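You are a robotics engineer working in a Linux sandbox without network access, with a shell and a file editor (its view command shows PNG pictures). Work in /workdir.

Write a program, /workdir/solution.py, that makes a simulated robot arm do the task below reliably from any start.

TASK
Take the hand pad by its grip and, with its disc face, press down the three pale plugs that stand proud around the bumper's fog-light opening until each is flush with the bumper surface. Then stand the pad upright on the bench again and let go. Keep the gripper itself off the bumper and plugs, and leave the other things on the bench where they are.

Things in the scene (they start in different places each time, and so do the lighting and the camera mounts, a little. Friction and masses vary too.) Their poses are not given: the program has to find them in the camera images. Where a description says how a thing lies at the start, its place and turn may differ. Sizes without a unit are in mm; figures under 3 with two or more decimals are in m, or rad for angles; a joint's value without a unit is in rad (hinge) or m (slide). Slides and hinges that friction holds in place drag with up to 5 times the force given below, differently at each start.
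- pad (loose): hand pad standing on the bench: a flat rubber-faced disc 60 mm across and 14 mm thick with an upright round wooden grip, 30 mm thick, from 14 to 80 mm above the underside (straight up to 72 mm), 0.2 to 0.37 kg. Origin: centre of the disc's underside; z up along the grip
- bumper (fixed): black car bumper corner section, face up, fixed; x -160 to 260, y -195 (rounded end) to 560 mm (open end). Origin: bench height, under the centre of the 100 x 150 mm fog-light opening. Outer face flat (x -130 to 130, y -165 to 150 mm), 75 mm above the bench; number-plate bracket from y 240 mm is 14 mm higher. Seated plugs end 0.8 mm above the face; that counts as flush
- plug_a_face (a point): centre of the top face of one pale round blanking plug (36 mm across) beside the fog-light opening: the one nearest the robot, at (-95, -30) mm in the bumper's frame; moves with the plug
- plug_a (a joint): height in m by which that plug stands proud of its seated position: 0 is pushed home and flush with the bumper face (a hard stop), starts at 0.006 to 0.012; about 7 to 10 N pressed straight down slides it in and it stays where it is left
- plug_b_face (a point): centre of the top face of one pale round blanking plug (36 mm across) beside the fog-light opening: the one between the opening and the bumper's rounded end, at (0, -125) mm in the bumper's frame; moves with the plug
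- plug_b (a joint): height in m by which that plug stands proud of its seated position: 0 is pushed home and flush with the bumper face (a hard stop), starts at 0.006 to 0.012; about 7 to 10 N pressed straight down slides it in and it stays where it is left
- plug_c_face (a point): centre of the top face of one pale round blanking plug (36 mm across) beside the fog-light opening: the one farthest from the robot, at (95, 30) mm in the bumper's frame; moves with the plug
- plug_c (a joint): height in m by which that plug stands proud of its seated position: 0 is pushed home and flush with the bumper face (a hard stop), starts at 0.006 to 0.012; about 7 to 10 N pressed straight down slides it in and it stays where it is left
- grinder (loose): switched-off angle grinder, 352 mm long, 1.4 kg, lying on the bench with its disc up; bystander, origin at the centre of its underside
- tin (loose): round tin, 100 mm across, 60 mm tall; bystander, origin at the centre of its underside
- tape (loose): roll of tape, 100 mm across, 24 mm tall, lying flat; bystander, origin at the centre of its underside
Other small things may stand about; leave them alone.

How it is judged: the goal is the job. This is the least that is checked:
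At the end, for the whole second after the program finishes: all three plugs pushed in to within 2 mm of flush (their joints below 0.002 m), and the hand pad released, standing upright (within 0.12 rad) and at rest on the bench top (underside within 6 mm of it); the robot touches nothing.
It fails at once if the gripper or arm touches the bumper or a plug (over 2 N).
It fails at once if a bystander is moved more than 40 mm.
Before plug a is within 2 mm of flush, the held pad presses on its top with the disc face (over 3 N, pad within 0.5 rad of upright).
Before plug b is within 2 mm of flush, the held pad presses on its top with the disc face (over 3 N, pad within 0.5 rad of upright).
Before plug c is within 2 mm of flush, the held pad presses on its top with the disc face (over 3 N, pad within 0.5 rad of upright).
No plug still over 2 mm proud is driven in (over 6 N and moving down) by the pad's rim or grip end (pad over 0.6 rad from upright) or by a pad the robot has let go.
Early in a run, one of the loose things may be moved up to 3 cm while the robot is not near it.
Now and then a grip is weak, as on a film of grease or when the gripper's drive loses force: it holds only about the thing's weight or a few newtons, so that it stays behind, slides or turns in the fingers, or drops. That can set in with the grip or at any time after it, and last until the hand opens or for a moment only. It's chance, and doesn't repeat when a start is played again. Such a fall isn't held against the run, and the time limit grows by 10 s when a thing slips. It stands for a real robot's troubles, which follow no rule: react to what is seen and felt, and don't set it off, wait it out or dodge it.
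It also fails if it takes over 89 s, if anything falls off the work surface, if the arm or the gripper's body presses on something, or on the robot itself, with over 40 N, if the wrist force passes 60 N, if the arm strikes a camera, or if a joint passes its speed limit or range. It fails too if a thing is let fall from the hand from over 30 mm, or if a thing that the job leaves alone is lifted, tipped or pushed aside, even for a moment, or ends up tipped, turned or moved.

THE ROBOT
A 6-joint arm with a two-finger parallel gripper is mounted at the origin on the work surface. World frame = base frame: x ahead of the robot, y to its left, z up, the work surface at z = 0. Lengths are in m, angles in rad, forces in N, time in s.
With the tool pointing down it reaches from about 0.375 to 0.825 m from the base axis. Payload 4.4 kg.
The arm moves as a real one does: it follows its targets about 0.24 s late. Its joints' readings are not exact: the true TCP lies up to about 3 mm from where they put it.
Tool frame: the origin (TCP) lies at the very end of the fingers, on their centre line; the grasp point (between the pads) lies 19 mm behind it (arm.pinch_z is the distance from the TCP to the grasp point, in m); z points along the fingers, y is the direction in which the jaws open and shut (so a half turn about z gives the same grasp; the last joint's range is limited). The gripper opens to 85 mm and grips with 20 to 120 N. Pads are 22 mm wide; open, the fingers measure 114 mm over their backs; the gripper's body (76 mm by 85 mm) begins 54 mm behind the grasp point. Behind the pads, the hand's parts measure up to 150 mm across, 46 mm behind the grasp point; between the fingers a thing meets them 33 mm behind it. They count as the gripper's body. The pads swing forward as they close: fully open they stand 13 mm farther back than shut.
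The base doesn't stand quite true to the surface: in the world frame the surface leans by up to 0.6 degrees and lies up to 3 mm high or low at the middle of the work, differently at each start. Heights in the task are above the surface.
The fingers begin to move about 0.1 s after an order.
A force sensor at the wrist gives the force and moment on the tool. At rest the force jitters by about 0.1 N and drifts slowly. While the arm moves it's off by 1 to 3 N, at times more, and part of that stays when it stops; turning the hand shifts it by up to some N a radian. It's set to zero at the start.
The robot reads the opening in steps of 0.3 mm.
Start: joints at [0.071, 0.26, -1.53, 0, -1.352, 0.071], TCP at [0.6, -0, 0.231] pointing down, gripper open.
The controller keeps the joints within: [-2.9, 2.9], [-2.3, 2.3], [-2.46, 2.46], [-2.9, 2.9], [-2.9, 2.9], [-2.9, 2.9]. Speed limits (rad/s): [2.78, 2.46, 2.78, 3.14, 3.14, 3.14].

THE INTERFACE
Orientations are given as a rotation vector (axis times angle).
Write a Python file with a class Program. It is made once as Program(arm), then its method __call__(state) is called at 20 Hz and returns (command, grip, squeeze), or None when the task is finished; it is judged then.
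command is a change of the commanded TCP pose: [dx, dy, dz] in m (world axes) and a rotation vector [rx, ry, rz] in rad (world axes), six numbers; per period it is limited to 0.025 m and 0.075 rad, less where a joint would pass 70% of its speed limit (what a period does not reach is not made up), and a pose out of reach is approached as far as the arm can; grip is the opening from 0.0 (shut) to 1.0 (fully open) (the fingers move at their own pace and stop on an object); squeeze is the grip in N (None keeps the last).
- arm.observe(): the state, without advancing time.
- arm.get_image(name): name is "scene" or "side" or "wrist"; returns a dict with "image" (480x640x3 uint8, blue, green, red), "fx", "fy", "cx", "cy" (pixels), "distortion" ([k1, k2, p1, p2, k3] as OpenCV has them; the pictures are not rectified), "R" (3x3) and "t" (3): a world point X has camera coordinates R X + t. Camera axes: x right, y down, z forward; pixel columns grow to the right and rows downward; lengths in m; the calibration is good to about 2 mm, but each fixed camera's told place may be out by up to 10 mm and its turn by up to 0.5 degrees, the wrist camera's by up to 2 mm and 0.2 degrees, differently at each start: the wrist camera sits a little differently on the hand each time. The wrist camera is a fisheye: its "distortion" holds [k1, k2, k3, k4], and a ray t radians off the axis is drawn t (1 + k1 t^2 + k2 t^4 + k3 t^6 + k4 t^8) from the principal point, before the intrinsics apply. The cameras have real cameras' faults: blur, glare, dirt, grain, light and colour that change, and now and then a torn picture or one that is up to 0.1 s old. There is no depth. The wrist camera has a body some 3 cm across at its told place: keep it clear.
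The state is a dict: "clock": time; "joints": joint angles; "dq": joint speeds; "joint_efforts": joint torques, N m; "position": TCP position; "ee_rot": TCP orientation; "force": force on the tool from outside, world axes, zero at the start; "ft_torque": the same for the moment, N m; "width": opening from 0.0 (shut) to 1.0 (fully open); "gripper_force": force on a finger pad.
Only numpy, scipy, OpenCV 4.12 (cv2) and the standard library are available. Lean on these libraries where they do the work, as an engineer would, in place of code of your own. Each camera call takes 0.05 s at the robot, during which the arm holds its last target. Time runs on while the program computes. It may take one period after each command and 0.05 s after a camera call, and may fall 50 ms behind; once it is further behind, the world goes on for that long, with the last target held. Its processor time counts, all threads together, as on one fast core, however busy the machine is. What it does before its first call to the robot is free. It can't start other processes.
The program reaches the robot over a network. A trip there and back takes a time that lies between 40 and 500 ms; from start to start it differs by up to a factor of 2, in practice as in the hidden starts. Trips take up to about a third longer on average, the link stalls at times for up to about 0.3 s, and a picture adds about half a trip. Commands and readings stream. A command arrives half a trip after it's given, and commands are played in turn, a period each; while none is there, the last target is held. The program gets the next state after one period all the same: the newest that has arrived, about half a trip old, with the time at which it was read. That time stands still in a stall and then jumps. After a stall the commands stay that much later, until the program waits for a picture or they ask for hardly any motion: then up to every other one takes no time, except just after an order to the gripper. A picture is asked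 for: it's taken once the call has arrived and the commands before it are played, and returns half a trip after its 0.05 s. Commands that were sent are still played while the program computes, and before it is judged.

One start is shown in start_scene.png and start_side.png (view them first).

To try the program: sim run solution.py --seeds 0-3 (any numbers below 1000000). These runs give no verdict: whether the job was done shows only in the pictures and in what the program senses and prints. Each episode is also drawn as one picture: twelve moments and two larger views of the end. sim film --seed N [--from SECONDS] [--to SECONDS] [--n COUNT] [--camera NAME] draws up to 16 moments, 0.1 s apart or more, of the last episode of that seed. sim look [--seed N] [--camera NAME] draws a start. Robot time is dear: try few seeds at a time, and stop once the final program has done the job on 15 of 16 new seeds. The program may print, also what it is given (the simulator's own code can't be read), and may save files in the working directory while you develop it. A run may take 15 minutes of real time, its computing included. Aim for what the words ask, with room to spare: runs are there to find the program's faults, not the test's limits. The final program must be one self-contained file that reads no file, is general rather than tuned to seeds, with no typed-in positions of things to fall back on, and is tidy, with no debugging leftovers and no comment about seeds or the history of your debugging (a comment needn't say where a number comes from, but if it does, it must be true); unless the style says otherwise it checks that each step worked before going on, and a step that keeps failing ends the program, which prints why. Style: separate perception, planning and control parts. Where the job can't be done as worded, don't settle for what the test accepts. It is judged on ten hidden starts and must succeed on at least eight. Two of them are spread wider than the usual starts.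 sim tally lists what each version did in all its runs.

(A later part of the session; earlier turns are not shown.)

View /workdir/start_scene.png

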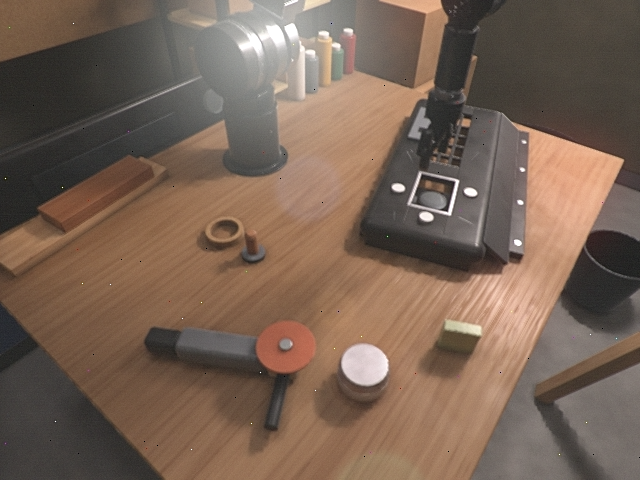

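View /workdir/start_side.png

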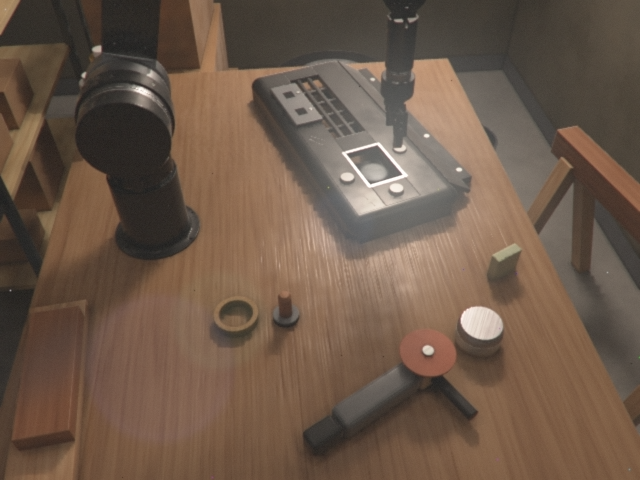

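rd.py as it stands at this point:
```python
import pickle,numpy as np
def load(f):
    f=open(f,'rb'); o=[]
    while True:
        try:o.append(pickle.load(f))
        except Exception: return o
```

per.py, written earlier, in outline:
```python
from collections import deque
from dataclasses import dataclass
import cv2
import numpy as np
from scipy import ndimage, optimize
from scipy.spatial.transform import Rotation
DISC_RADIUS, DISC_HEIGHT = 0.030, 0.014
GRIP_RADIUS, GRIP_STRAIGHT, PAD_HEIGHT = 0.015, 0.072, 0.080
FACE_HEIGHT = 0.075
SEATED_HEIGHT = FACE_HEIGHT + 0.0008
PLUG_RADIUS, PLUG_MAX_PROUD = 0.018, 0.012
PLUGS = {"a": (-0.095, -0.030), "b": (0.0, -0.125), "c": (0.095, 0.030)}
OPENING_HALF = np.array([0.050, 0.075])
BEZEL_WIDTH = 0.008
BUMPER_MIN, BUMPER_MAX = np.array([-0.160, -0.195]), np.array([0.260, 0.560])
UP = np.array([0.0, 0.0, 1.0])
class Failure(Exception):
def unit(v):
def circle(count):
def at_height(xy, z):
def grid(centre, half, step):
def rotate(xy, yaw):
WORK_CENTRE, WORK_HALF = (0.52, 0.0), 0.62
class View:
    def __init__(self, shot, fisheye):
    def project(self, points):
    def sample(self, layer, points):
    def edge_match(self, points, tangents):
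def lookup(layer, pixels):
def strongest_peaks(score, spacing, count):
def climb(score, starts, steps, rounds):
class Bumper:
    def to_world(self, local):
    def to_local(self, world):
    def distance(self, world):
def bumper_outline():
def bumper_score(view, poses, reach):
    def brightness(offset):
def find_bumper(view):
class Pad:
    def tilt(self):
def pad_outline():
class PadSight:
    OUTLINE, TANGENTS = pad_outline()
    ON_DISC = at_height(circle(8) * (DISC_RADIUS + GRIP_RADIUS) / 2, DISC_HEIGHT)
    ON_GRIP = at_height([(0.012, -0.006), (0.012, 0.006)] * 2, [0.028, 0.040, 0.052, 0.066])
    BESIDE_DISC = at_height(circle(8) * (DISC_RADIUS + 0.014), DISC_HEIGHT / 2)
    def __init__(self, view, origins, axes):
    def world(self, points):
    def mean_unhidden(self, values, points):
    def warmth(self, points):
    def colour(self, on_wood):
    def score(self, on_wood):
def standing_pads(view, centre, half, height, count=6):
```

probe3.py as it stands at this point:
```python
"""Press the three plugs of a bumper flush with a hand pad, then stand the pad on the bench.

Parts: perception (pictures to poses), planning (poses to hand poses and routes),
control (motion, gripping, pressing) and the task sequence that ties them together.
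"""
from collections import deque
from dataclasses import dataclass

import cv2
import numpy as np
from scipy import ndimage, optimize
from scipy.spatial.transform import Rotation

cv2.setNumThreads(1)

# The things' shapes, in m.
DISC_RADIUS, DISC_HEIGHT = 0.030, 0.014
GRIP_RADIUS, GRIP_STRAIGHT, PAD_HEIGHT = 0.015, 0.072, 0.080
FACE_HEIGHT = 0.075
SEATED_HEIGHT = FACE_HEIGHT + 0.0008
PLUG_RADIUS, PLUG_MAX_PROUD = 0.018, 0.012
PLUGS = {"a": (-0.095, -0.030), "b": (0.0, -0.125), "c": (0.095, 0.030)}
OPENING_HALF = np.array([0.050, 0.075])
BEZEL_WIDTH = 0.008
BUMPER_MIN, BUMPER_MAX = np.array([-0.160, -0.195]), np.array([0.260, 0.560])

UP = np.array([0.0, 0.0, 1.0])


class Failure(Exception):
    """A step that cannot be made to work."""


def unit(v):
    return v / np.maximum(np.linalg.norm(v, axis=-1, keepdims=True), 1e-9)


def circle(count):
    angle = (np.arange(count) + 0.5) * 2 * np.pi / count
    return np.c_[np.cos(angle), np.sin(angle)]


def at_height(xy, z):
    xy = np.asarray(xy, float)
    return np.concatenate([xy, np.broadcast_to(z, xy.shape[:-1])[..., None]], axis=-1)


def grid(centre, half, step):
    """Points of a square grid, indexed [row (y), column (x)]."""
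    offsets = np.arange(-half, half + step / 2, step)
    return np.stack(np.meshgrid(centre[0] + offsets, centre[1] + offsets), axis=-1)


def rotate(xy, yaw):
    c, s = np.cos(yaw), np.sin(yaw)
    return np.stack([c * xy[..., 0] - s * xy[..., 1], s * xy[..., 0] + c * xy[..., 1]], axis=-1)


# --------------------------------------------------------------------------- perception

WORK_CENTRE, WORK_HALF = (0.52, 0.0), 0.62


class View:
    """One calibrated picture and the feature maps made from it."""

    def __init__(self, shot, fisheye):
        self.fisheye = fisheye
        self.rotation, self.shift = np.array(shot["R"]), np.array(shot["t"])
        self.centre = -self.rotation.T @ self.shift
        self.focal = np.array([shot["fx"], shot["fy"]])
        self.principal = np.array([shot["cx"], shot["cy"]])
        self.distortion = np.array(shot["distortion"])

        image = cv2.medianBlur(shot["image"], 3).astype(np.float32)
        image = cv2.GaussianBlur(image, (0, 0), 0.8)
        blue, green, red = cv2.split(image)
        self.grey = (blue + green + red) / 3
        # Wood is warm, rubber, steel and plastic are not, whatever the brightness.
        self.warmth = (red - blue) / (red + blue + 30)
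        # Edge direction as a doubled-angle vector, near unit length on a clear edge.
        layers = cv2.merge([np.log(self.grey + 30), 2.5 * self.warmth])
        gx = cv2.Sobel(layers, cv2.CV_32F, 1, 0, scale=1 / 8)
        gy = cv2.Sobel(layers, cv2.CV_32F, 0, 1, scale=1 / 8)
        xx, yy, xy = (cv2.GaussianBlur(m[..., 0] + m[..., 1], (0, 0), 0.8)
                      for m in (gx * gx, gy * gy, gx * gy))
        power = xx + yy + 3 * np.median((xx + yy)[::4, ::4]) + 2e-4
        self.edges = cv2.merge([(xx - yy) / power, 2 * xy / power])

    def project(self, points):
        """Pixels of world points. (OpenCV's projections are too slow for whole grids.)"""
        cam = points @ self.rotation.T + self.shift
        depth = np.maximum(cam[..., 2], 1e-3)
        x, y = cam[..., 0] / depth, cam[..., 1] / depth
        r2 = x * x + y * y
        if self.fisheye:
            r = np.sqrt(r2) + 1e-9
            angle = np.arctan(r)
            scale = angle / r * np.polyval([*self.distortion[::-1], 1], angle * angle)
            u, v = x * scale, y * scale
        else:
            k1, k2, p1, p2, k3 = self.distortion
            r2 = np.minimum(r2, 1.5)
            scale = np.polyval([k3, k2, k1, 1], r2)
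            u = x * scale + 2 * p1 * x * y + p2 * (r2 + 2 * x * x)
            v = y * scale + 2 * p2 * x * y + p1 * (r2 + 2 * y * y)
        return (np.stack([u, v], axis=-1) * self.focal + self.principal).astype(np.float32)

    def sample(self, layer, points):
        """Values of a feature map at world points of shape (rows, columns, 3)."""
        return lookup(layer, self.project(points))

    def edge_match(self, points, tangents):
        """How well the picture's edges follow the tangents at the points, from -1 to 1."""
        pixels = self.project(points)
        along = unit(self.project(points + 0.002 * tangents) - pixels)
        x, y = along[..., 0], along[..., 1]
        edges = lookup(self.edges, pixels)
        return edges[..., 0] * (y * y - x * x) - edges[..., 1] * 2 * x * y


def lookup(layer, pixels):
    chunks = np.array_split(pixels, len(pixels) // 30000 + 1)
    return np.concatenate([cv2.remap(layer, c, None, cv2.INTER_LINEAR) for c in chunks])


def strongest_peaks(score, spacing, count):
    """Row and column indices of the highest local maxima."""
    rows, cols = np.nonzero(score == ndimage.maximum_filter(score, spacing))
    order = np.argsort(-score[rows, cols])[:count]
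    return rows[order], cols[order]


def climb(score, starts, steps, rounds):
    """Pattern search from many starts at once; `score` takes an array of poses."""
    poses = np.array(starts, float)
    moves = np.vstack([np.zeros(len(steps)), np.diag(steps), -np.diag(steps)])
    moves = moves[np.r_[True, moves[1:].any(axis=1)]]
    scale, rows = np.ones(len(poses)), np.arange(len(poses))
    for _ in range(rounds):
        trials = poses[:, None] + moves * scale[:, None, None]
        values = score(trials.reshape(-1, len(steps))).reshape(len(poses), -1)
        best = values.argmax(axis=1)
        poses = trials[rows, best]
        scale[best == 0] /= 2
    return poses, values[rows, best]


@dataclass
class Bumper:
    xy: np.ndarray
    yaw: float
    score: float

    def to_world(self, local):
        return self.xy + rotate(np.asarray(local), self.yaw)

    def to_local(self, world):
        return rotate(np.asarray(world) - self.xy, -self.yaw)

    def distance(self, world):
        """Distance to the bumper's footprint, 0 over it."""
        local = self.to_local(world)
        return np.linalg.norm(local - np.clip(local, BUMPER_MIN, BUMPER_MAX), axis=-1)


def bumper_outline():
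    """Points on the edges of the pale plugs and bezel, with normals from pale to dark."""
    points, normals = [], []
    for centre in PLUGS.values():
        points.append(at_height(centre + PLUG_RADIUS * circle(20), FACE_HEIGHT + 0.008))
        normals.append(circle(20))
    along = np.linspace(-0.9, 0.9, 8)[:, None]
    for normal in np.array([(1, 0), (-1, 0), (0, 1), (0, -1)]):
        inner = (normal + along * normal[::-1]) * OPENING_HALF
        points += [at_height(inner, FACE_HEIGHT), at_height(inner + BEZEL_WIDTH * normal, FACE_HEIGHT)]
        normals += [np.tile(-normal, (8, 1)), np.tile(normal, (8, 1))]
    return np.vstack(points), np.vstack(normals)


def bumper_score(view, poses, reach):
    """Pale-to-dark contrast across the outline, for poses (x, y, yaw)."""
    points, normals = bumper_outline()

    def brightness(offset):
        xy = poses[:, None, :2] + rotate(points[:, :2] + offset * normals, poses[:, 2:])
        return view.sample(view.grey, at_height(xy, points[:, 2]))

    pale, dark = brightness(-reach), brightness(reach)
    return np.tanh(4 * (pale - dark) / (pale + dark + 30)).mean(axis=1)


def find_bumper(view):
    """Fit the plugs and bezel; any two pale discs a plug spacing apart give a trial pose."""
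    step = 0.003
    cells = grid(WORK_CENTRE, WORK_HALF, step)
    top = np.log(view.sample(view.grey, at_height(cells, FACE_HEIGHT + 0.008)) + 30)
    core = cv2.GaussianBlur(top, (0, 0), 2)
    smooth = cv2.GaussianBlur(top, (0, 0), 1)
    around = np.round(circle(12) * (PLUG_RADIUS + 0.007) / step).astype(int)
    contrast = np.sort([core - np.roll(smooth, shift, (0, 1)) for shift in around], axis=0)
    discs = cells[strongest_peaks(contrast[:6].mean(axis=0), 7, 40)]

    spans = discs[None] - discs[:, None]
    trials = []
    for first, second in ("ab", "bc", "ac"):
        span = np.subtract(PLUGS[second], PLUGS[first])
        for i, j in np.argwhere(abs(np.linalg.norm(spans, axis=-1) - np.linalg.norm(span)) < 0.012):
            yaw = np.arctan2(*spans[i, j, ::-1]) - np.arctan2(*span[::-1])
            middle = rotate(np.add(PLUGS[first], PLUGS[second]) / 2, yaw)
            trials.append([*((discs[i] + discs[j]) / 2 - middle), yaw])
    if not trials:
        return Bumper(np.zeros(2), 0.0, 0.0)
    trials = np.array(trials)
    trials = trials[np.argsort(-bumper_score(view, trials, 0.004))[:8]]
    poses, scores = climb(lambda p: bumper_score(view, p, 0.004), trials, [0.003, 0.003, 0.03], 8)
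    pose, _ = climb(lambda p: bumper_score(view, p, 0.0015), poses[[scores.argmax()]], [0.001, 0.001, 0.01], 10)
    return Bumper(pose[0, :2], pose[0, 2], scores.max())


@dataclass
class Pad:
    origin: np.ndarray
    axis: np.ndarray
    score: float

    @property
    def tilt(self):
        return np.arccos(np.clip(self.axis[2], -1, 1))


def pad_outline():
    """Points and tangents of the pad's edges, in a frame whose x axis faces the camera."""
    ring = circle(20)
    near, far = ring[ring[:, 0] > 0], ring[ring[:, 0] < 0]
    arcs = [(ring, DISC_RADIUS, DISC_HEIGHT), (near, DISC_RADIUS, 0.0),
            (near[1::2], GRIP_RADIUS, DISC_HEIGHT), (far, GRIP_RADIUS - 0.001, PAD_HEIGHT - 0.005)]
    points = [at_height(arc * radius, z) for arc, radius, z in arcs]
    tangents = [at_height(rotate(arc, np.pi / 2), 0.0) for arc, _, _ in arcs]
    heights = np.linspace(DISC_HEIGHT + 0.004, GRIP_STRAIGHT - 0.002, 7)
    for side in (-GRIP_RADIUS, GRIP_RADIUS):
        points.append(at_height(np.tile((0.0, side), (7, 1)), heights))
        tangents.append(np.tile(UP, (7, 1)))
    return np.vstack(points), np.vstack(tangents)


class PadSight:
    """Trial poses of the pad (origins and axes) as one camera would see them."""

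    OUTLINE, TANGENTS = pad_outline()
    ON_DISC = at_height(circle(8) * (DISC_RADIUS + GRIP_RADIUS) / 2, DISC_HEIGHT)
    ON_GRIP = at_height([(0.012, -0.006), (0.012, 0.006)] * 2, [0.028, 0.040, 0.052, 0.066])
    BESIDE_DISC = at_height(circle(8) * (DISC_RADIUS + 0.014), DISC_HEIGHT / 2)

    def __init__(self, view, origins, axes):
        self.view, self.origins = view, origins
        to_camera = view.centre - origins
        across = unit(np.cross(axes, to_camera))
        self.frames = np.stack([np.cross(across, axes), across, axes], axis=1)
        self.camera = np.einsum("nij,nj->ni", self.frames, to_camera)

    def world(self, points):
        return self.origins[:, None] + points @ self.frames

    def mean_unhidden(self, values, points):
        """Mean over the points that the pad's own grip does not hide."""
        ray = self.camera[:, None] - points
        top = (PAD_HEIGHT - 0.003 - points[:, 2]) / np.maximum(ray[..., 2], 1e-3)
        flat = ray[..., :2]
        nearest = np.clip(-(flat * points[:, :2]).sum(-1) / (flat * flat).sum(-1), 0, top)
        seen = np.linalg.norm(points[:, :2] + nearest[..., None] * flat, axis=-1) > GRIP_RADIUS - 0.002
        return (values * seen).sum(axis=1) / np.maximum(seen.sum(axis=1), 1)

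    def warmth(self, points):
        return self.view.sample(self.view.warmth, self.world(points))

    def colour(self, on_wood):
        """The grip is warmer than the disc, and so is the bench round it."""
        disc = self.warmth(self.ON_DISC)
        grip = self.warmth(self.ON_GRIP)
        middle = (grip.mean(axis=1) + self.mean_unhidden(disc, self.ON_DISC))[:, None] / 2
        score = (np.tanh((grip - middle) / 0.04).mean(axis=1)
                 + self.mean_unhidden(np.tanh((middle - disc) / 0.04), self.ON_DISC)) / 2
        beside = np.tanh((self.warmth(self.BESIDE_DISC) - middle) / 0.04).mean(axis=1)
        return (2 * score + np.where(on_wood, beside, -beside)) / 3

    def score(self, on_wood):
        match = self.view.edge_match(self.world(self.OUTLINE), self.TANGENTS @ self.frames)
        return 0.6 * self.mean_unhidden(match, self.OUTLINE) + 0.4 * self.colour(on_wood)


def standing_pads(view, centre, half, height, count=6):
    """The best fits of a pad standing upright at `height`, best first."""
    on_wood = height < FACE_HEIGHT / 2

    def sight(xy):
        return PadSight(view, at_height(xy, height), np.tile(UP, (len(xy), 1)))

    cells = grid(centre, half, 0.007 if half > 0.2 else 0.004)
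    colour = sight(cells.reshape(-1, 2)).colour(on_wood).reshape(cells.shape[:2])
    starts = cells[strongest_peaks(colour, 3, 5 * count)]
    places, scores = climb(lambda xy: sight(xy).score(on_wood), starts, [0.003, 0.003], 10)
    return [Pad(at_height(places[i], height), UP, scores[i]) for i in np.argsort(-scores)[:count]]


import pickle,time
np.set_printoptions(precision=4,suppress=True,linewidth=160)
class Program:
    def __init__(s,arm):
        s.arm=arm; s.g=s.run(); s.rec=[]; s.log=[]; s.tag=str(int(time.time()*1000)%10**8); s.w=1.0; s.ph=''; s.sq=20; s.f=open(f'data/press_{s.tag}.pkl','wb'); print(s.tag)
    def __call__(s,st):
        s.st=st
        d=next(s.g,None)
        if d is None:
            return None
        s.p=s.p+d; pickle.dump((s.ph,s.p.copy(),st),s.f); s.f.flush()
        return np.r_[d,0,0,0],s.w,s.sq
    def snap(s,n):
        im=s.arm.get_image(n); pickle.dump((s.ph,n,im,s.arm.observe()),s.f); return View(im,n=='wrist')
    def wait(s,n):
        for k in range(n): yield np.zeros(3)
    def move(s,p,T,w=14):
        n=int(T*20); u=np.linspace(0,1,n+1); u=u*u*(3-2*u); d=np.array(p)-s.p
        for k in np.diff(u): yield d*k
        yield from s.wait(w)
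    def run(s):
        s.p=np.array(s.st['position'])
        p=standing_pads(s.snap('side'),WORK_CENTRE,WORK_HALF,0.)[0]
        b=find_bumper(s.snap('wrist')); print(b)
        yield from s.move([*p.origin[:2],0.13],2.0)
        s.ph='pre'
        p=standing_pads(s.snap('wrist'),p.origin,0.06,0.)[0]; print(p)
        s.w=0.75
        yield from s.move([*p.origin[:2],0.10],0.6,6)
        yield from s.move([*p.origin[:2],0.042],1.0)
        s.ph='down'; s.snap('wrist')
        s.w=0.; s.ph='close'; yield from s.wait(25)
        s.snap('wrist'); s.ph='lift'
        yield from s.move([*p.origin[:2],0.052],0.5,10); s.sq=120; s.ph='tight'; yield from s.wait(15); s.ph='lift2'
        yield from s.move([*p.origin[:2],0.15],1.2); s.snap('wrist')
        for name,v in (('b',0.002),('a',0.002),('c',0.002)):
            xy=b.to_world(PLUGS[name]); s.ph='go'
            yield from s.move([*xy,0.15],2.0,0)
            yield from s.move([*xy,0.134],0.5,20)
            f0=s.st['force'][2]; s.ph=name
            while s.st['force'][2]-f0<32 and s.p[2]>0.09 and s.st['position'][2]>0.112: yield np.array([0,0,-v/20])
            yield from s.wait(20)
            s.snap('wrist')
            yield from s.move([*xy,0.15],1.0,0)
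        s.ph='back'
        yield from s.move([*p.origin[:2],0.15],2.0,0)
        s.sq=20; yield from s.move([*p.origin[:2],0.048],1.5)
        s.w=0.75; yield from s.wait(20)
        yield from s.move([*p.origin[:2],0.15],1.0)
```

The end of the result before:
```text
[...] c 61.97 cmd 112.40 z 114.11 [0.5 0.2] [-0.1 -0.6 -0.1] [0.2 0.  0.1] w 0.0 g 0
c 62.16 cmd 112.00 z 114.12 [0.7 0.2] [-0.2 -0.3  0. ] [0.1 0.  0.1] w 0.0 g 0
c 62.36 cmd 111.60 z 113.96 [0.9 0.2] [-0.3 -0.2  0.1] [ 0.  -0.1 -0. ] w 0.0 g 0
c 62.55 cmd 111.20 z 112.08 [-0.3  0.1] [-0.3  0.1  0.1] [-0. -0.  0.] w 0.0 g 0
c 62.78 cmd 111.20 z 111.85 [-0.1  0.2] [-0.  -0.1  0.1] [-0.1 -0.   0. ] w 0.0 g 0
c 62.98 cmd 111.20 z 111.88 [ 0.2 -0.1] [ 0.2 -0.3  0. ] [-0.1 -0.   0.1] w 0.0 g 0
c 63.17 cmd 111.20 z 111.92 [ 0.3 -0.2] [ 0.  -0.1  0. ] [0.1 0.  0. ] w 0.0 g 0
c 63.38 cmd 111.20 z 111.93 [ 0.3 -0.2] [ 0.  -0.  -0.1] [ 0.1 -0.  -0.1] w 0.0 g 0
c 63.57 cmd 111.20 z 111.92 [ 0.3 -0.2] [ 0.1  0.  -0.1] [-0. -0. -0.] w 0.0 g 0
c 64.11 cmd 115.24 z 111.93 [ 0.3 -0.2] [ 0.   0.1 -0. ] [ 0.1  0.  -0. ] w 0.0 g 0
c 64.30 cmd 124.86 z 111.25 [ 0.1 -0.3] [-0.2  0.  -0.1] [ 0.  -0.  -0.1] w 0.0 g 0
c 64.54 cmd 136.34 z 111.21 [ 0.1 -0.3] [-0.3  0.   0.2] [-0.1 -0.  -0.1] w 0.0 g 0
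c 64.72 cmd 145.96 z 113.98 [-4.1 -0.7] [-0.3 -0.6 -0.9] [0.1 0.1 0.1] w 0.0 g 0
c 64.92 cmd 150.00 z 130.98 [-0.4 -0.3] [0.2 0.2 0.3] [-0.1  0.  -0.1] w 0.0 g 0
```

```bash
cd /workdir; sim film --seed 10 --from 9.5 --to 14 --n 16 --camera side; python3 - <<'E'
from rd import *
import glob
np.set_printoptions(precision=1,suppress=True,linewidth=160)
L=[x for x in load(sorted(glob.glob('data/press_*'))[-1]) if len(x)==3]
for i,(ph,p,s) in enumerate(L):
    if 10<s['clock']<14.5 and i%2==0 or s['clock']>68: print(ph,f"{s['clock']:.2f} cmd {p[2]*1e3:.2f} z {s['position'][2]*1e3:.2f}",(s['position']-p)[:2]*1e3,s['force'],s['ft_torque']*10,f"w {s['width']*85:.1f} g {s['gripper_force']:.0f}")
E
```

View /workdir/pics/film_18_10.png

```text
picture: /workdir/pics/part_1_10.png
tight 10.07 cmd 52.00 z 53.03 [ 0.5 -0.2] [-0.5  0.  -3.4] [-0.   0.  -0.1] w 27.9 g 53
lift2 10.16 cmd 52.50 z 53.06 [ 0.3 -0. ] [-0.4  0.1 -3.5] [ 0.4 -0.  -0.1] w 27.9 g 53
lift2 10.26 cmd 56.21 z 53.12 [0.1 0. ] [-1.6 -1.3  3.4] [-1.4  2.2  0. ] w 27.9 g 53
lift2 10.36 cmd 62.99 z 53.10 [0.1 0.1] [-1.5 -1.2  3.2] [-1.5  2.2 -0. ] w 27.9 g 53
lift2 10.47 cmd 72.15 z 53.09 [0.1 0.1] [-1.6 -1.2  3.4] [-1.6  2.1  0. ] w 27.9 g 53
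lift2 10.55 cmd 83.01 z 53.09 [0.1 0.1] [-1.5 -1.2  3.3] [-1.5  2.1 -0. ] w 27.9 g 53
lift2 10.66 cmd 94.89 z 53.51 [-0.4  0.5] [-0.1 -0.3 -3.1] [ 0.1 -0.1 -0.1] w 27.9 g 53
lift2 10.76 cmd 107.11 z 55.24 [-1.3  1. ] [-0.6 -0.4 -3.5] [ 0.1 -0.  -0.1] w 27.6 g 53
lift2 10.86 cmd 118.99 z 61.13 [-1.5  1.2] [-0.8 -0.1 -4.6] [0.4 0.  0. ] w 27.3 g 53
lift2 10.96 cmd 129.85 z 71.52 [-0.8  0.7] [ 0.1 -4.  -0.6] [-3.5  0.1 -0. ] w 23.6 g 0
lift2 11.06 cmd 139.01 z 84.57 [ 0.5 -0.1] [-0.4 -0.1 -0.6] [-0.1 -0.1 -0.1] w 7.5 g 0
lift2 11.16 cmd 145.79 z 97.65 [ 1.2 -0.7] [-0.1 -0.1  0.1] [ 0.1 -0.  -0.1] w 0.0 g 0
lift2 11.27 cmd 149.50 z 110.30 [ 1.2 -0.7] [-0.  -0.1  0.3] [-0.1  0.  -0. ] w 0.0 g 0
lift2 11.35 cmd 150.00 z 119.05 [ 1.  -0.5] [-0.2 -0.2  0.4] [ 0.1 -0.1 -0.1] w 0.0 g 0
lift2 11.46 cmd 150.00 z 129.46 [ 0.7 -0.3] [-0.   0.1 -0.2] [ 0.1 -0.   0. ] w 0.0 g 0
lift2 11.56 cmd 150.00 z 137.90 [ 0.7 -0.3] [-0.3  0.2  0.1] [ 0.1 -0.  -0.1] w 0.0 g 0
lift2 11.67 cmd 150.00 z 144.86 [ 0.9 -0.4] [-0.6  0.2 -0.1] [ 0.1 -0.  -0.1] w 0.0 g 0
lift2 11.77 cmd 150.00 z 148.37 [ 0.8 -0.4] [-0.1  0.1  0.1] [ 0.1  0.  -0.1] w 0.0 g 0
lift2 11.85 cmd 150.00 z 149.37 [ 0.5 -0.2] [-0.4 -0.2  0.2] [ 0.1 -0.2 -0. ] w 0.0 g 0
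lift2 11.96 cmd 150.00 z 149.49 [0.1 0.1] [-0.2  0.  -0.2] [ 0.1 -0.  -0.1] w 0.0 g 0
go 12.06 cmd 150.00 z 149.59 [-0.1 -0.3] [-0.2  0.1 -0.1] [ 0.1 -0.1  0.1] w 0.0 g 0
go 12.53 cmd 150.00 z 150.39 [-0.3 -4.1] [-0.3 -0.  -0.3] [ 0.  -0.1 -0.1] w 0.0 g 0
go 12.63 cmd 150.00 z 150.86 [ -1.2 -11.1] [-0.2  0.1 -0.1] [ 0.1 -0.1 -0. ] w 0.0 g 0
go 12.72 cmd 150.00 z 151.00 [ -2.5 -21. ] [-0.1  0.1 -0. ] [ 0.  -0.  -0.1] w 0.0 g 0
go 12.83 cmd 150.00 z 151.16 [ -4.2 -33.4] [-0.2 -0.  -0.1] [-0. -0.  0.] w 0.0 g 0
go 12.92 cmd 150.00 z 151.97 [ -6. -48.] [-0.1 -0.4  0.1] [-0.2  0.3 -0.1] w 0.0 g 0
go 12.96 cmd 150.00 z 152.86 [ -7.7 -63.9] [-0.1 -0.6  0.3] [-0.3  0.2 -0. ] w 0.0 g 0
go 13.14 cmd 150.00 z 153.54 [ -8.7 -68.3] [-0.6  0.4 -0.7] [-0.1  0.1 -0.1] w 0.0 g 0
go 13.22 cmd 150.00 z 152.12 [-10.9 -77.5] [ 0.1  0.6 -0.1] [ 0.2 -0.1 -0. ] w 0.0 g 0
go 13.34 cmd 150.00 z 152.06 [-12.4 -87.5] [-0.1 -0.2 -0.3] [0.  0.1 0.1] w 0.0 g 0
go 13.42 cmd 150.00 z 152.09 [ -13.5 -100.9] [-0.3 -0.8  0.3] [-0.3 -0.   0.1] w 0.0 g 0
go 13.54 cmd 150.00 z 150.59 [ -13.7 -104.6] [-0.1 -0.9  0.5] [-0.3  0.  -0.1] w 0.0 g 0
go 13.62 cmd 150.00 z 149.75 [ -15.  -109.7] [-0.6 -0.3  0.1] [-0.   0.   0.1] w 0.0 g 0
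go 13.72 cmd 150.00 z 149.99 [ -15.3 -111.2] [-0.5 -0.2  0.4] [-0.2  0.  -0.1] w 0.0 g 0
go 13.82 cmd 150.00 z 151.24 [ -14.3 -107.8] [-0.2 -1.1 -0.7] [-0.   0.1  0.1] w 0.0 g 0
go 13.92 cmd 150.00 z 151.92 [ -13.5 -105.3] [-0.4 -0.5  0.4] [ 0. -0.  0.] w 0.0 g 0
go 14.03 cmd 150.00 z 151.94 [-12.3 -97.1] [-0.7 -0.4 -1.3] [ 0.1 -0.1  0.1] w 0.0 g 0
go 14.13 cmd 150.00 z 151.70 [-11.1 -86.5] [ 0.1 -0.3  0.4] [ 0. -0.  0.] w 0.0 g 0
go 14.22 cmd 150.00 z 151.65 [ -9.8 -76.7] [ 0.4 -0.5 -0.3] [0.2 0.1 0.1] w 0.0 g 0
go 14.30 cmd 150.00 z 151.67 [ -8.6 -67.3] [-0.3  0.9  0.5] [ 0.2  0.1 -0. ] w 0.0 g 0
go 14.43 cmd 149.55 z 151.58 [ -5.9 -47.9] [-0.8  0.2 -0.6] [ 0.3 -0.  -0.1] w 0.0 g 0
back 68.03 cmd 65.89 z 115.67 [0.9 0.1] [ 0.4  0.4 -0.4] [ 0.1  0.  -0.1] w 0.0 g 0
back 68.09 cmd 62.07 z 108.32 [0.2 0.4] [ 0.4 -0.5 -0.3] [-0.   0.2  0.1] w 0.0 g 0
back 68.12 cmd 58.61 z 105.73 [0.2 0.5] [ 0.  -0.8 -0. ] [0.  0.1 0.1] w 0.0 g 0
back 68.17 cmd 55.56 z 99.97 [0.2 0.4] [ 0.   0.7 -1.1] [ 0.   0.  -0.1] w 0.0 g 0
back 68.22 cmd 52.96 z 95.97 [0.3 0.3] [-0.1 -0.   0.1] [0.2 0.1 0.2] w 0.0 g 0
back 68.28 cmd 50.86 z 89.69 [0.5 0.2] [-0.  -0.5  0.2] [ 0.1 -0.1  0. ] w 0.0 g 0
back 68.32 cmd 49.30 z 86.58 [0.5 0.1] [-0.2 -1.   0.9] [-0.  -0.1 -0.1] w 0.0 g 0
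back 68.38 cmd 48.33 z 80.40 [0.5 0.1] [ 0.8 -0.2  0.6] [-0.  0. -0.] w 0.0 g 0
```

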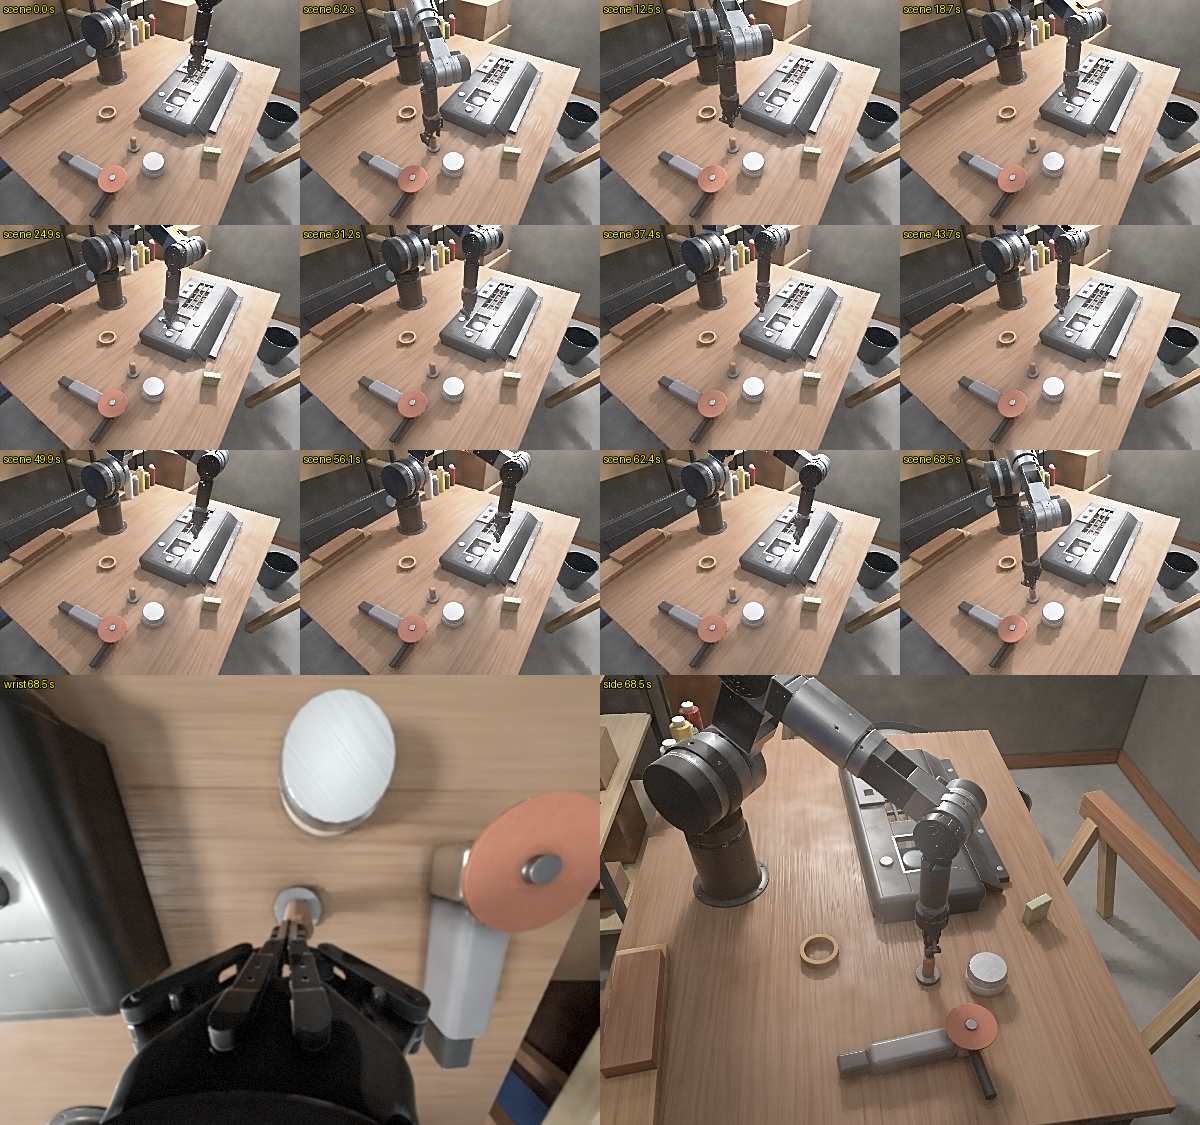

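```bash
cd /workdir; sed -i "s/        if d is None:/        if d is None or (s.w==0 and st['width']<0.1):/" probe3.py; sed -i "s/(('b',0.002),('a',0.002),('c',0.002))/(('b',0.002),('a',0.002))/" probe3.py;  sim run probe3.py --seeds 10
cat > pl.py <<'E'
from rd import *
import glob,sys,os
np.set_printoptions(precision=1,suppress=True,linewidth=160)
L=[x for x in load(max(glob.glob('data/press_*'),key=os.path.getmtime)) if len(x)==3]
for i,(ph,p,s) in enumerate(L):
    if (ph in('close','lift','tight') and i%4==0) or (ph in 'abc' and ph and i%3==0 and s['force'][2]>-2): print(ph,f"{s['clock']:.2f} cmd {p[2]*1e3:.2f} z {s['position'][2]*1e3:.2f}",(s['position']-p)[:2]*1e3,s['force'],f"w {s['width']*85:.1f} g {s['gripper_force']:.0f}")
E
python3 pl.py
```

```text
seed 10: ran (50.14 s, 0.32 s of it while the program computed)
  peaks (forces smoothed over 0.04 s; joint_speed as a share of its limit): {'wrist_N': 46.82, 'joint_speed': 0.18}
  printed:
    14218993
    Bumper(xy=array([ 0.5369, -0.0145]), yaw=np.float64(0.06595478626877344), score=np.float32(0.79913473))
    Pad(origin=array([ 0.5092, -0.397 ,  0.    ]), axis=array([0., 0., 1.]), score=np.float64(0.898836081102087))
seed 10 drawn, picture: /workdir/pics/film_19_10.png
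1 run
close 7.01 cmd 42.00 z 42.98 [ 0.5 -0.1] [-0.2 -0.   0. ] w 63.7 g 0
close 7.21 cmd 42.00 z 42.21 [0.2 0.1] [ 0.  -0.2 -0.2] w 63.7 g 0
close 7.39 cmd 42.00 z 42.19 [0.2 0.1] [-0.1 -0.2 -0.2] w 40.7 g 0
close 7.62 cmd 42.00 z 42.27 [0.2 0.1] [0.8 0.3 9.3] w 29.2 g 20
close 7.80 cmd 42.00 z 42.29 [0.3 0. ] [0.8 0.4 9.3] w 29.2 g 20
close 8.01 cmd 42.00 z 42.26 [0.2 0. ] [0.8 0.3 9.4] w 29.2 g 20
lift 8.54 cmd 43.04 z 42.27 [0.2 0. ] [0.8 0.3 9.4] w 29.2 g 20
lift 8.72 cmd 48.48 z 42.27 [0.2 0. ] [0.8 0.3 9.4] w 29.2 g 20
lift 8.95 cmd 52.00 z 42.27 [0.3 0.1] [0.8 0.3 9.4] w 29.2 g 20
lift 9.14 cmd 52.00 z 42.27 [0.2 0. ] [0.9 0.4 9.5] w 29.2 g 20
lift 9.37 cmd 52.00 z 43.75 [-1.6  1.3] [-0.2  0.  -4.2] w 29.2 g 20
tight 9.54 cmd 52.00 z 48.78 [-1.2  1.1] [-0.6  0.1 -3.6] w 29.2 g 20
tight 9.77 cmd 52.00 z 51.39 [-1.   0.9] [-0.5  0.1 -3.7] w 27.0 g 118
tight 9.96 cmd 52.00 z 51.38 [-1.2  1. ] [-0.5  0.1 -3.3] w 27.0 g 118
tight 10.16 cmd 52.00 z 52.69 [0.2 0.1] [-0.3 -0.1 -3.7] w 27.0 g 118
b 18.39 cmd 129.20 z 130.41 [-0.1  0.1] [-1.   0.6  3.4] w 27.0 g 119
b 18.55 cmd 128.90 z 130.41 [0.1 0.1] [-1.8  0.1  3.2] w 27.0 g 119
b 18.69 cmd 128.60 z 130.40 [0.3 0. ] [-1.8  0.1  2.9] w 27.0 g 119
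b 18.82 cmd 128.30 z 130.40 [ 0.5 -0. ] [-1.7  0.   2.4] w 27.0 g 119
b 19.01 cmd 128.00 z 130.08 [ 0.6 -0. ] [-2.2  0.3  8.3] w 27.0 g 119
b 19.12 cmd 127.70 z 129.71 [ 0.6 -0. ] [-2.4  0.5  8.3] w 27.0 g 119
b 19.30 cmd 127.40 z 129.48 [ 0.7 -0.1] [-3.2  0.9  8.4] w 27.0 g 119
b 19.45 cmd 127.10 z 129.32 [ 0.8 -0.1] [-3.1  0.5  8.5] w 27.0 g 119
b 19.57 cmd 126.80 z 129.16 [ 0.9 -0.1] [-3.2  0.3  8.4] w 27.0 g 119
b 19.76 cmd 126.50 z 128.91 [ 1.1 -0.1] [-3.3  0.3  8.2] w 27.0 g 119
b 19.88 cmd 126.20 z 128.77 [ 1.2 -0.2] [-3.3  0.2  8.3] w 27.0 g 119
b 20.03 cmd 125.90 z 128.57 [ 1.4 -0.2] [-3.4  0.3  8.3] w 27.0 g 119
b 20.19 cmd 125.60 z 128.36 [ 1.5 -0.2] [-3.1  0.3  8.6] w 27.0 g 119
b 20.34 cmd 125.30 z 127.64 [ 1.3 -0.2] [-0.1 -0.6  8.3] w 27.0 g 119
b 20.50 cmd 125.00 z 127.38 [ 1.3 -0.2] [-0.4 -0.5  8.5] w 27.0 g 119
b 20.65 cmd 124.70 z 127.18 [ 1.4 -0.2] [-1.4 -0.3  8.4] w 27.0 g 119
b 20.78 cmd 124.40 z 126.99 [ 1.4 -0.2] [-1.9 -0.   8.3] w 27.0 g 119
b 20.96 cmd 124.10 z 126.74 [ 1.4 -0.2] [-2.7  0.2  8.3] w 27.0 g 119
b 21.10 cmd 123.80 z 126.56 [ 1.5 -0.2] [-3.4  0.4  8.6] w 27.0 g 119
b 21.24 cmd 123.50 z 125.83 [ 1.3 -0.2] [-0.2 -0.9  8.4] w 27.0 g 119
b 21.39 cmd 123.20 z 125.57 [ 1.3 -0.2] [-0.5 -0.7  8.2] w 27.0 g 119
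b 21.55 cmd 122.90 z 125.36 [ 1.3 -0.2] [-1.1 -0.3  8.2] w 27.0 g 119
b 21.71 cmd 122.60 z 125.14 [ 1.4 -0.2] [-1.9 -0.1  8.2] w 27.0 g 119
b 21.85 cmd 122.30 z 124.94 [ 1.4 -0.2] [-2.5  0.1  8.2] w 27.0 g 119
b 22.00 cmd 122.00 z 124.73 [ 1.5 -0.2] [-3.3  0.3  8.2] w 27.0 g 119
b 22.13 cmd 121.70 z 124.11 [ 1.3 -0.2] [-0.2 -0.7  8.4] w 27.0 g 119
b 22.27 cmd 121.40 z 123.77 [ 1.3 -0.2] [-0.1 -0.6  8.3] w 27.0 g 119
b 22.45 cmd 121.10 z 123.53 [ 1.3 -0.2] [-0.9 -0.3  8.3] w 27.0 g 119
b 22.60 cmd 120.80 z 123.31 [ 1.4 -0.2] [-1.7  0.1  8.3] w 27.0 g 119
b 22.75 cmd 120.50 z 123.10 [ 1.4 -0.2] [-2.3  0.3  8.3] w 27.0 g 119
b 22.91 cmd 120.20 z 122.88 [ 1.4 -0.2] [-3.3  0.6  8.4] w 27.0 g 119
b 23.05 cmd 119.90 z 122.26 [ 1.3 -0.2] [-0.6 -0.2  8.5] w 27.0 g 119
b 23.19 cmd 119.60 z 121.92 [ 1.2 -0.2] [-0.2 -0.4  8.3] w 27.0 g 119
b 23.34 cmd 119.30 z 121.73 [ 1.3 -0.2] [-1.  -0.4  8.2] w 27.0 g 119
b 23.49 cmd 119.00 z 121.51 [ 1.3 -0.2] [-1.8  0.   8.2] w 27.0 g 119
b 23.65 cmd 118.70 z 121.28 [ 1.4 -0.2] [-2.4  0.4  8.3] w 27.0 g 119
b 23.80 cmd 118.40 z 121.08 [ 1.4 -0.2] [-3.   0.8  8.2] w 27.0 g 119
b 23.96 cmd 118.10 z 120.54 [ 1.3 -0.2] [-1.   0.2  8.5] w 27.0 g 119
b 24.10 cmd 117.80 z 120.10 [ 1.3 -0.2] [-0.1 -0.6  8.4] w 27.0 g 119
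b 24.23 cmd 117.50 z 119.93 [ 1.3 -0.2] [-0.7 -0.2  8.2] w 27.0 g 119
b 24.39 cmd 117.20 z 119.70 [ 1.3 -0.2] [-1.4 -0.   8.4] w 27.0 g 119
b 24.55 cmd 116.90 z 119.47 [ 1.4 -0.2] [-2.1  0.3  8.3] w 27.0 g 119
b 24.71 cmd 116.60 z 119.24 [ 1.4 -0.2] [-2.9  0.8 10.1] w 27.0 g 119
b 24.82 cmd 116.30 z 119.19 [ 1.5 -0.2] [-3.8  1.3 15.2] w 27.0 g 120
b 24.99 cmd 116.00 z 119.20 [ 1.6 -0.2] [-5.1  1.8 15.6] w 27.0 g 120
b 25.15 cmd 115.80 z 119.07 [ 1.6 -0.4] [-4.2  6.1 28.8] w 27.0 g 122
b 25.31 cmd 115.80 z 119.04 [ 1.6 -0.4] [-5.3  6.4 30.1] w 27.0 g 122
b 25.45 cmd 115.80 z 119.05 [ 1.7 -0.4] [-6.5  6.7 30.7] w 27.0 g 122
b 25.60 cmd 115.80 z 119.04 [ 1.7 -0.4] [-7.1  6.9 30.9] w 27.0 g 122
b 25.75 cmd 115.80 z 119.06 [ 1.8 -0.4] [-7.5  7.1 31.1] w 27.0 g 122
b 25.91 cmd 115.80 z 119.05 [ 1.8 -0.4] [-7.7  7.1 31.1] w 27.0 g 122
b 26.05 cmd 115.80 z 119.05 [ 1.8 -0.4] [-7.6  7.1 31.1] w 27.0 g 122
b 26.57 cmd 116.76 z 119.04 [ 1.8 -0.4] [-7.5  7.1 31.1] w 27.0 g 122
b 26.70 cmd 121.14 z 119.05 [ 1.8 -0.4] [-7.6  7.  31.1] w 27.0 g 122
b 26.85 cmd 127.84 z 119.06 [ 1.8 -0.4] [-7.6  7.1 31. ] w 27.0 g 122
b 27.01 cmd 135.46 z 119.04 [ 1.8 -0.4] [-7.6  7.1 31. ] w 27.0 g 122
b 27.13 cmd 142.61 z 119.05 [ 1.8 -0.4] [-7.5  7.1 31.1] w 27.0 g 122
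b 27.27 cmd 147.92 z 119.22 [ 0.4 -0.2] [ 2.2 -0.2  1.9] w 27.0 g 119
a 34.96 cmd 126.00 z 127.79 [0.7 0.3] [-1.1  0.8  6.8] w 27.0 g 119
a 35.10 cmd 125.70 z 127.79 [0.7 0.3] [-2.4  0.8  7.6] w 27.0 g 119
a 35.27 cmd 125.40 z 127.77 [0.9 0.3] [-2.9  0.1  7.4] w 27.0 g 119
a 35.42 cmd 125.10 z 127.77 [1.2 0.3] [-3.2  0.   8.8] w 27.0 g 119
a 35.57 cmd 124.80 z 127.22 [1.  0.2] [-0.3 -0.2  8.7] w 27.0 g 119
a 35.69 cmd 124.50 z 126.84 [1.  0.2] [-0.1 -0.   8.6] w 27.0 g 119
a 35.86 cmd 124.20 z 126.38 [1.  0.3] [-0.5 -0.   8.5] w 27.0 g 119
a 36.01 cmd 123.90 z 126.22 [1.  0.3] [-1.5  0.1  8.5] w 27.0 g 119
a 36.15 cmd 123.60 z 126.05 [1.1 0.3] [-2.4  0.2  8.7] w 27.0 g 119
a 36.32 cmd 123.30 z 125.68 [1.  0.3] [-1.5  0.2  9.2] w 27.0 g 119
a 36.46 cmd 123.00 z 125.08 [0.9 0.3] [ 0.4 -0.2  8.6] w 27.0 g 119
a 36.62 cmd 122.70 z 124.87 [0.9 0.3] [-0.4  0.   8.8] w 27.0 g 119
a 36.76 cmd 122.40 z 124.58 [0.9 0.3] [-0.1 -0.2  8.8] w 27.0 g 119
a 36.92 cmd 122.10 z 124.27 [0.9 0.3] [-0.4 -0.   8.8] w 27.0 g 119
a 37.05 cmd 121.80 z 124.00 [0.9 0.2] [-0.1  0.1  8.9] w 27.0 g 119
a 37.21 cmd 121.50 z 123.67 [0.9 0.3] [-0.3  0.2  8.8] w 27.0 g 119
a 37.35 cmd 121.20 z 123.39 [0.9 0.3] [-0.4  0.4  8.8] w 27.0 g 119
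a 37.50 cmd 120.90 z 123.09 [0.9 0.3] [-0.3  0.3  8.6] w 27.0 g 119
a 37.64 cmd 120.60 z 122.80 [0.9 0.3] [-0.4  0.4  8.5] w 27.0 g 119
a 37.81 cmd 120.30 z 122.47 [0.9 0.3] [-0.6  0.7  8.3] w 27.0 g 119
a 37.97 cmd 120.00 z 122.14 [0.9 0.3] [-0.5  0.7  8.3] w 27.0 g 119
a 38.12 cmd 119.70 z 121.85 [0.9 0.3] [-0.5  0.6  8.2] w 27.0 g 119
a 38.27 cmd 119.40 z 121.55 [0.9 0.3] [-0.5  0.6  8.2] w 27.0 g 119
a 38.42 cmd 119.10 z 121.25 [0.9 0.3] [-0.5  0.7  8.2] w 27.0 g 119
a 38.56 cmd 118.80 z 120.97 [0.9 0.3] [-0.6  0.6  8.3] w 27.0 g 119
a 38.71 cmd 118.50 z 120.66 [0.9 0.3] [-0.5  0.3  8. ] w 27.0 g 119
a 38.86 cmd 118.20 z 120.39 [0.9 0.2] [-0.8  0.7 11.7] w 27.0 g 120
a 39.00 cmd 117.90 z 120.33 [1.  0.3] [-2.   1.4 17. ] w 27.0 g 120
a 39.16 cmd 117.60 z 120.29 [1.1 0.2] [-3.6  1.7 22.3] w 27.0 g 121
a 39.32 cmd 117.30 z 120.23 [1.2 0.2] [-5.1  2.4 28.7] w 27.0 g 121
a 39.46 cmd 117.30 z 120.17 [1.2 0.2] [-6.4  2.9 33.9] w 27.0 g 122
a 39.59 cmd 117.30 z 120.14 [1.3 0.2] [-7.6  3.2 39. ] w 27.0 g 123
a 39.76 cmd 117.30 z 120.08 [1.4 0.2] [-8.8  3.5 44.2] w 27.0 g 123
a 39.91 cmd 117.30 z 120.08 [1.4 0.2] [-9.4  3.8 45.2] w 27.0 g 123
a 40.07 cmd 117.30 z 120.09 [1.4 0.2] [-9.6  3.7 45.5] w 27.0 g 123
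a 40.21 cmd 117.30 z 120.08 [1.4 0.2] [-9.5  3.7 45.6] w 27.0 g 123
a 40.36 cmd 117.54 z 120.09 [1.4 0.2] [-9.5  3.8 45.7] w 27.0 g 123
a 40.87 cmd 120.70 z 120.07 [1.4 0.2] [-9.6  3.7 45.6] w 27.0 g 123
a 40.98 cmd 126.51 z 120.09 [1.4 0.2] [-9.6  3.7 45.8] w 27.0 g 123
a 41.16 cmd 133.65 z 120.09 [1.4 0.2] [-9.6  3.8 45.7] w 27.0 g 123
a 41.32 cmd 140.79 z 120.08 [1.4 0.2] [-9.6  3.7 45.6] w 27.0 g 123
```

```bash
cd /workdir; cat > t2.py <<'E'
from rd import *
from per import *
import glob,os,time
np.set_printoptions(precision=1,suppress=True,linewidth=160)
L=[x for x in load(max(glob.glob('data/press_*'),key=os.path.getmtime)) if len(x)==4][2:]
out=[]
for ph,n,im,st in L:
    v=View(im,True); R=Rotation.from_rotvec(st['ee_rot']).as_matrix(); p=st['position']
    def pose(q):
        ax=-np.cos(q[:,3:])*R[:,2]+np.sin(q[:,3:])*R[:,0]
        return p+q[:,:1]*R[:,0]+q[:,1:2]*R[:,1]-0.0187*R[:,2]-(q[:,2:3]+0.0187)*ax,ax
    def sc(q):
        s=PadSight(v,*pose(q)); m=v.edge_match(s.world(s.OUTLINE),s.TANGENTS@s.frames); return s.mean_unhidden(m,s.OUTLINE)
    st0=np.array([[x,0,z,0] for x in(-.003,0,.003) for z in np.arange(.03,.07,.004)])
    q,s=climb(sc,st0,[.001,.001,.002,0],14); i=s.argmax(); print(ph,p*1e3,q[i]*1e3,s[i])
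    S=PadSight(v,*pose(q[[i]])); px=v.project(S.world(S.OUTLINE))[0]
    c=cv2.resize(im['image'][200:330,250:380],None,fx=4,fy=4,interpolation=cv2.INTER_CUBIC)
    for u in px: cv2.circle(c,tuple(np.round((u-[250,200]+.5)*4).astype(int)),1,(0,255,0),-1)
    out.append(c)
cv2.imwrite('m.png',np.vstack([np.hstack(out[:3]),np.hstack(out[3:6])]))
E
python3 t2.py
```

View /workdir/m.png

```text
pre [ 509.8 -385.7  131.7] [ 6.  8. 76.  0.] 0.29509578560883143
down [ 509.9 -397.2   43.4] [-1.   0.2 45.8  0. ] 0.859117469009088
close [ 509.5 -397.    42.3] [-1.5 -2.1 47.5  0. ] 0.7577689813107861
lift2 [ 509.4 -396.9  150.2] [-2.  -2.2 51.8  0. ] 0.7278465738101881
b [ 546.9 -139.6  119. ] [-2.4 -2.6 44.9  0. ] 0.7182347044652823
a [445.6 -50.5 120.1] [-2.8 -1.9 51.3  0. ] 0.7145388077716438
```

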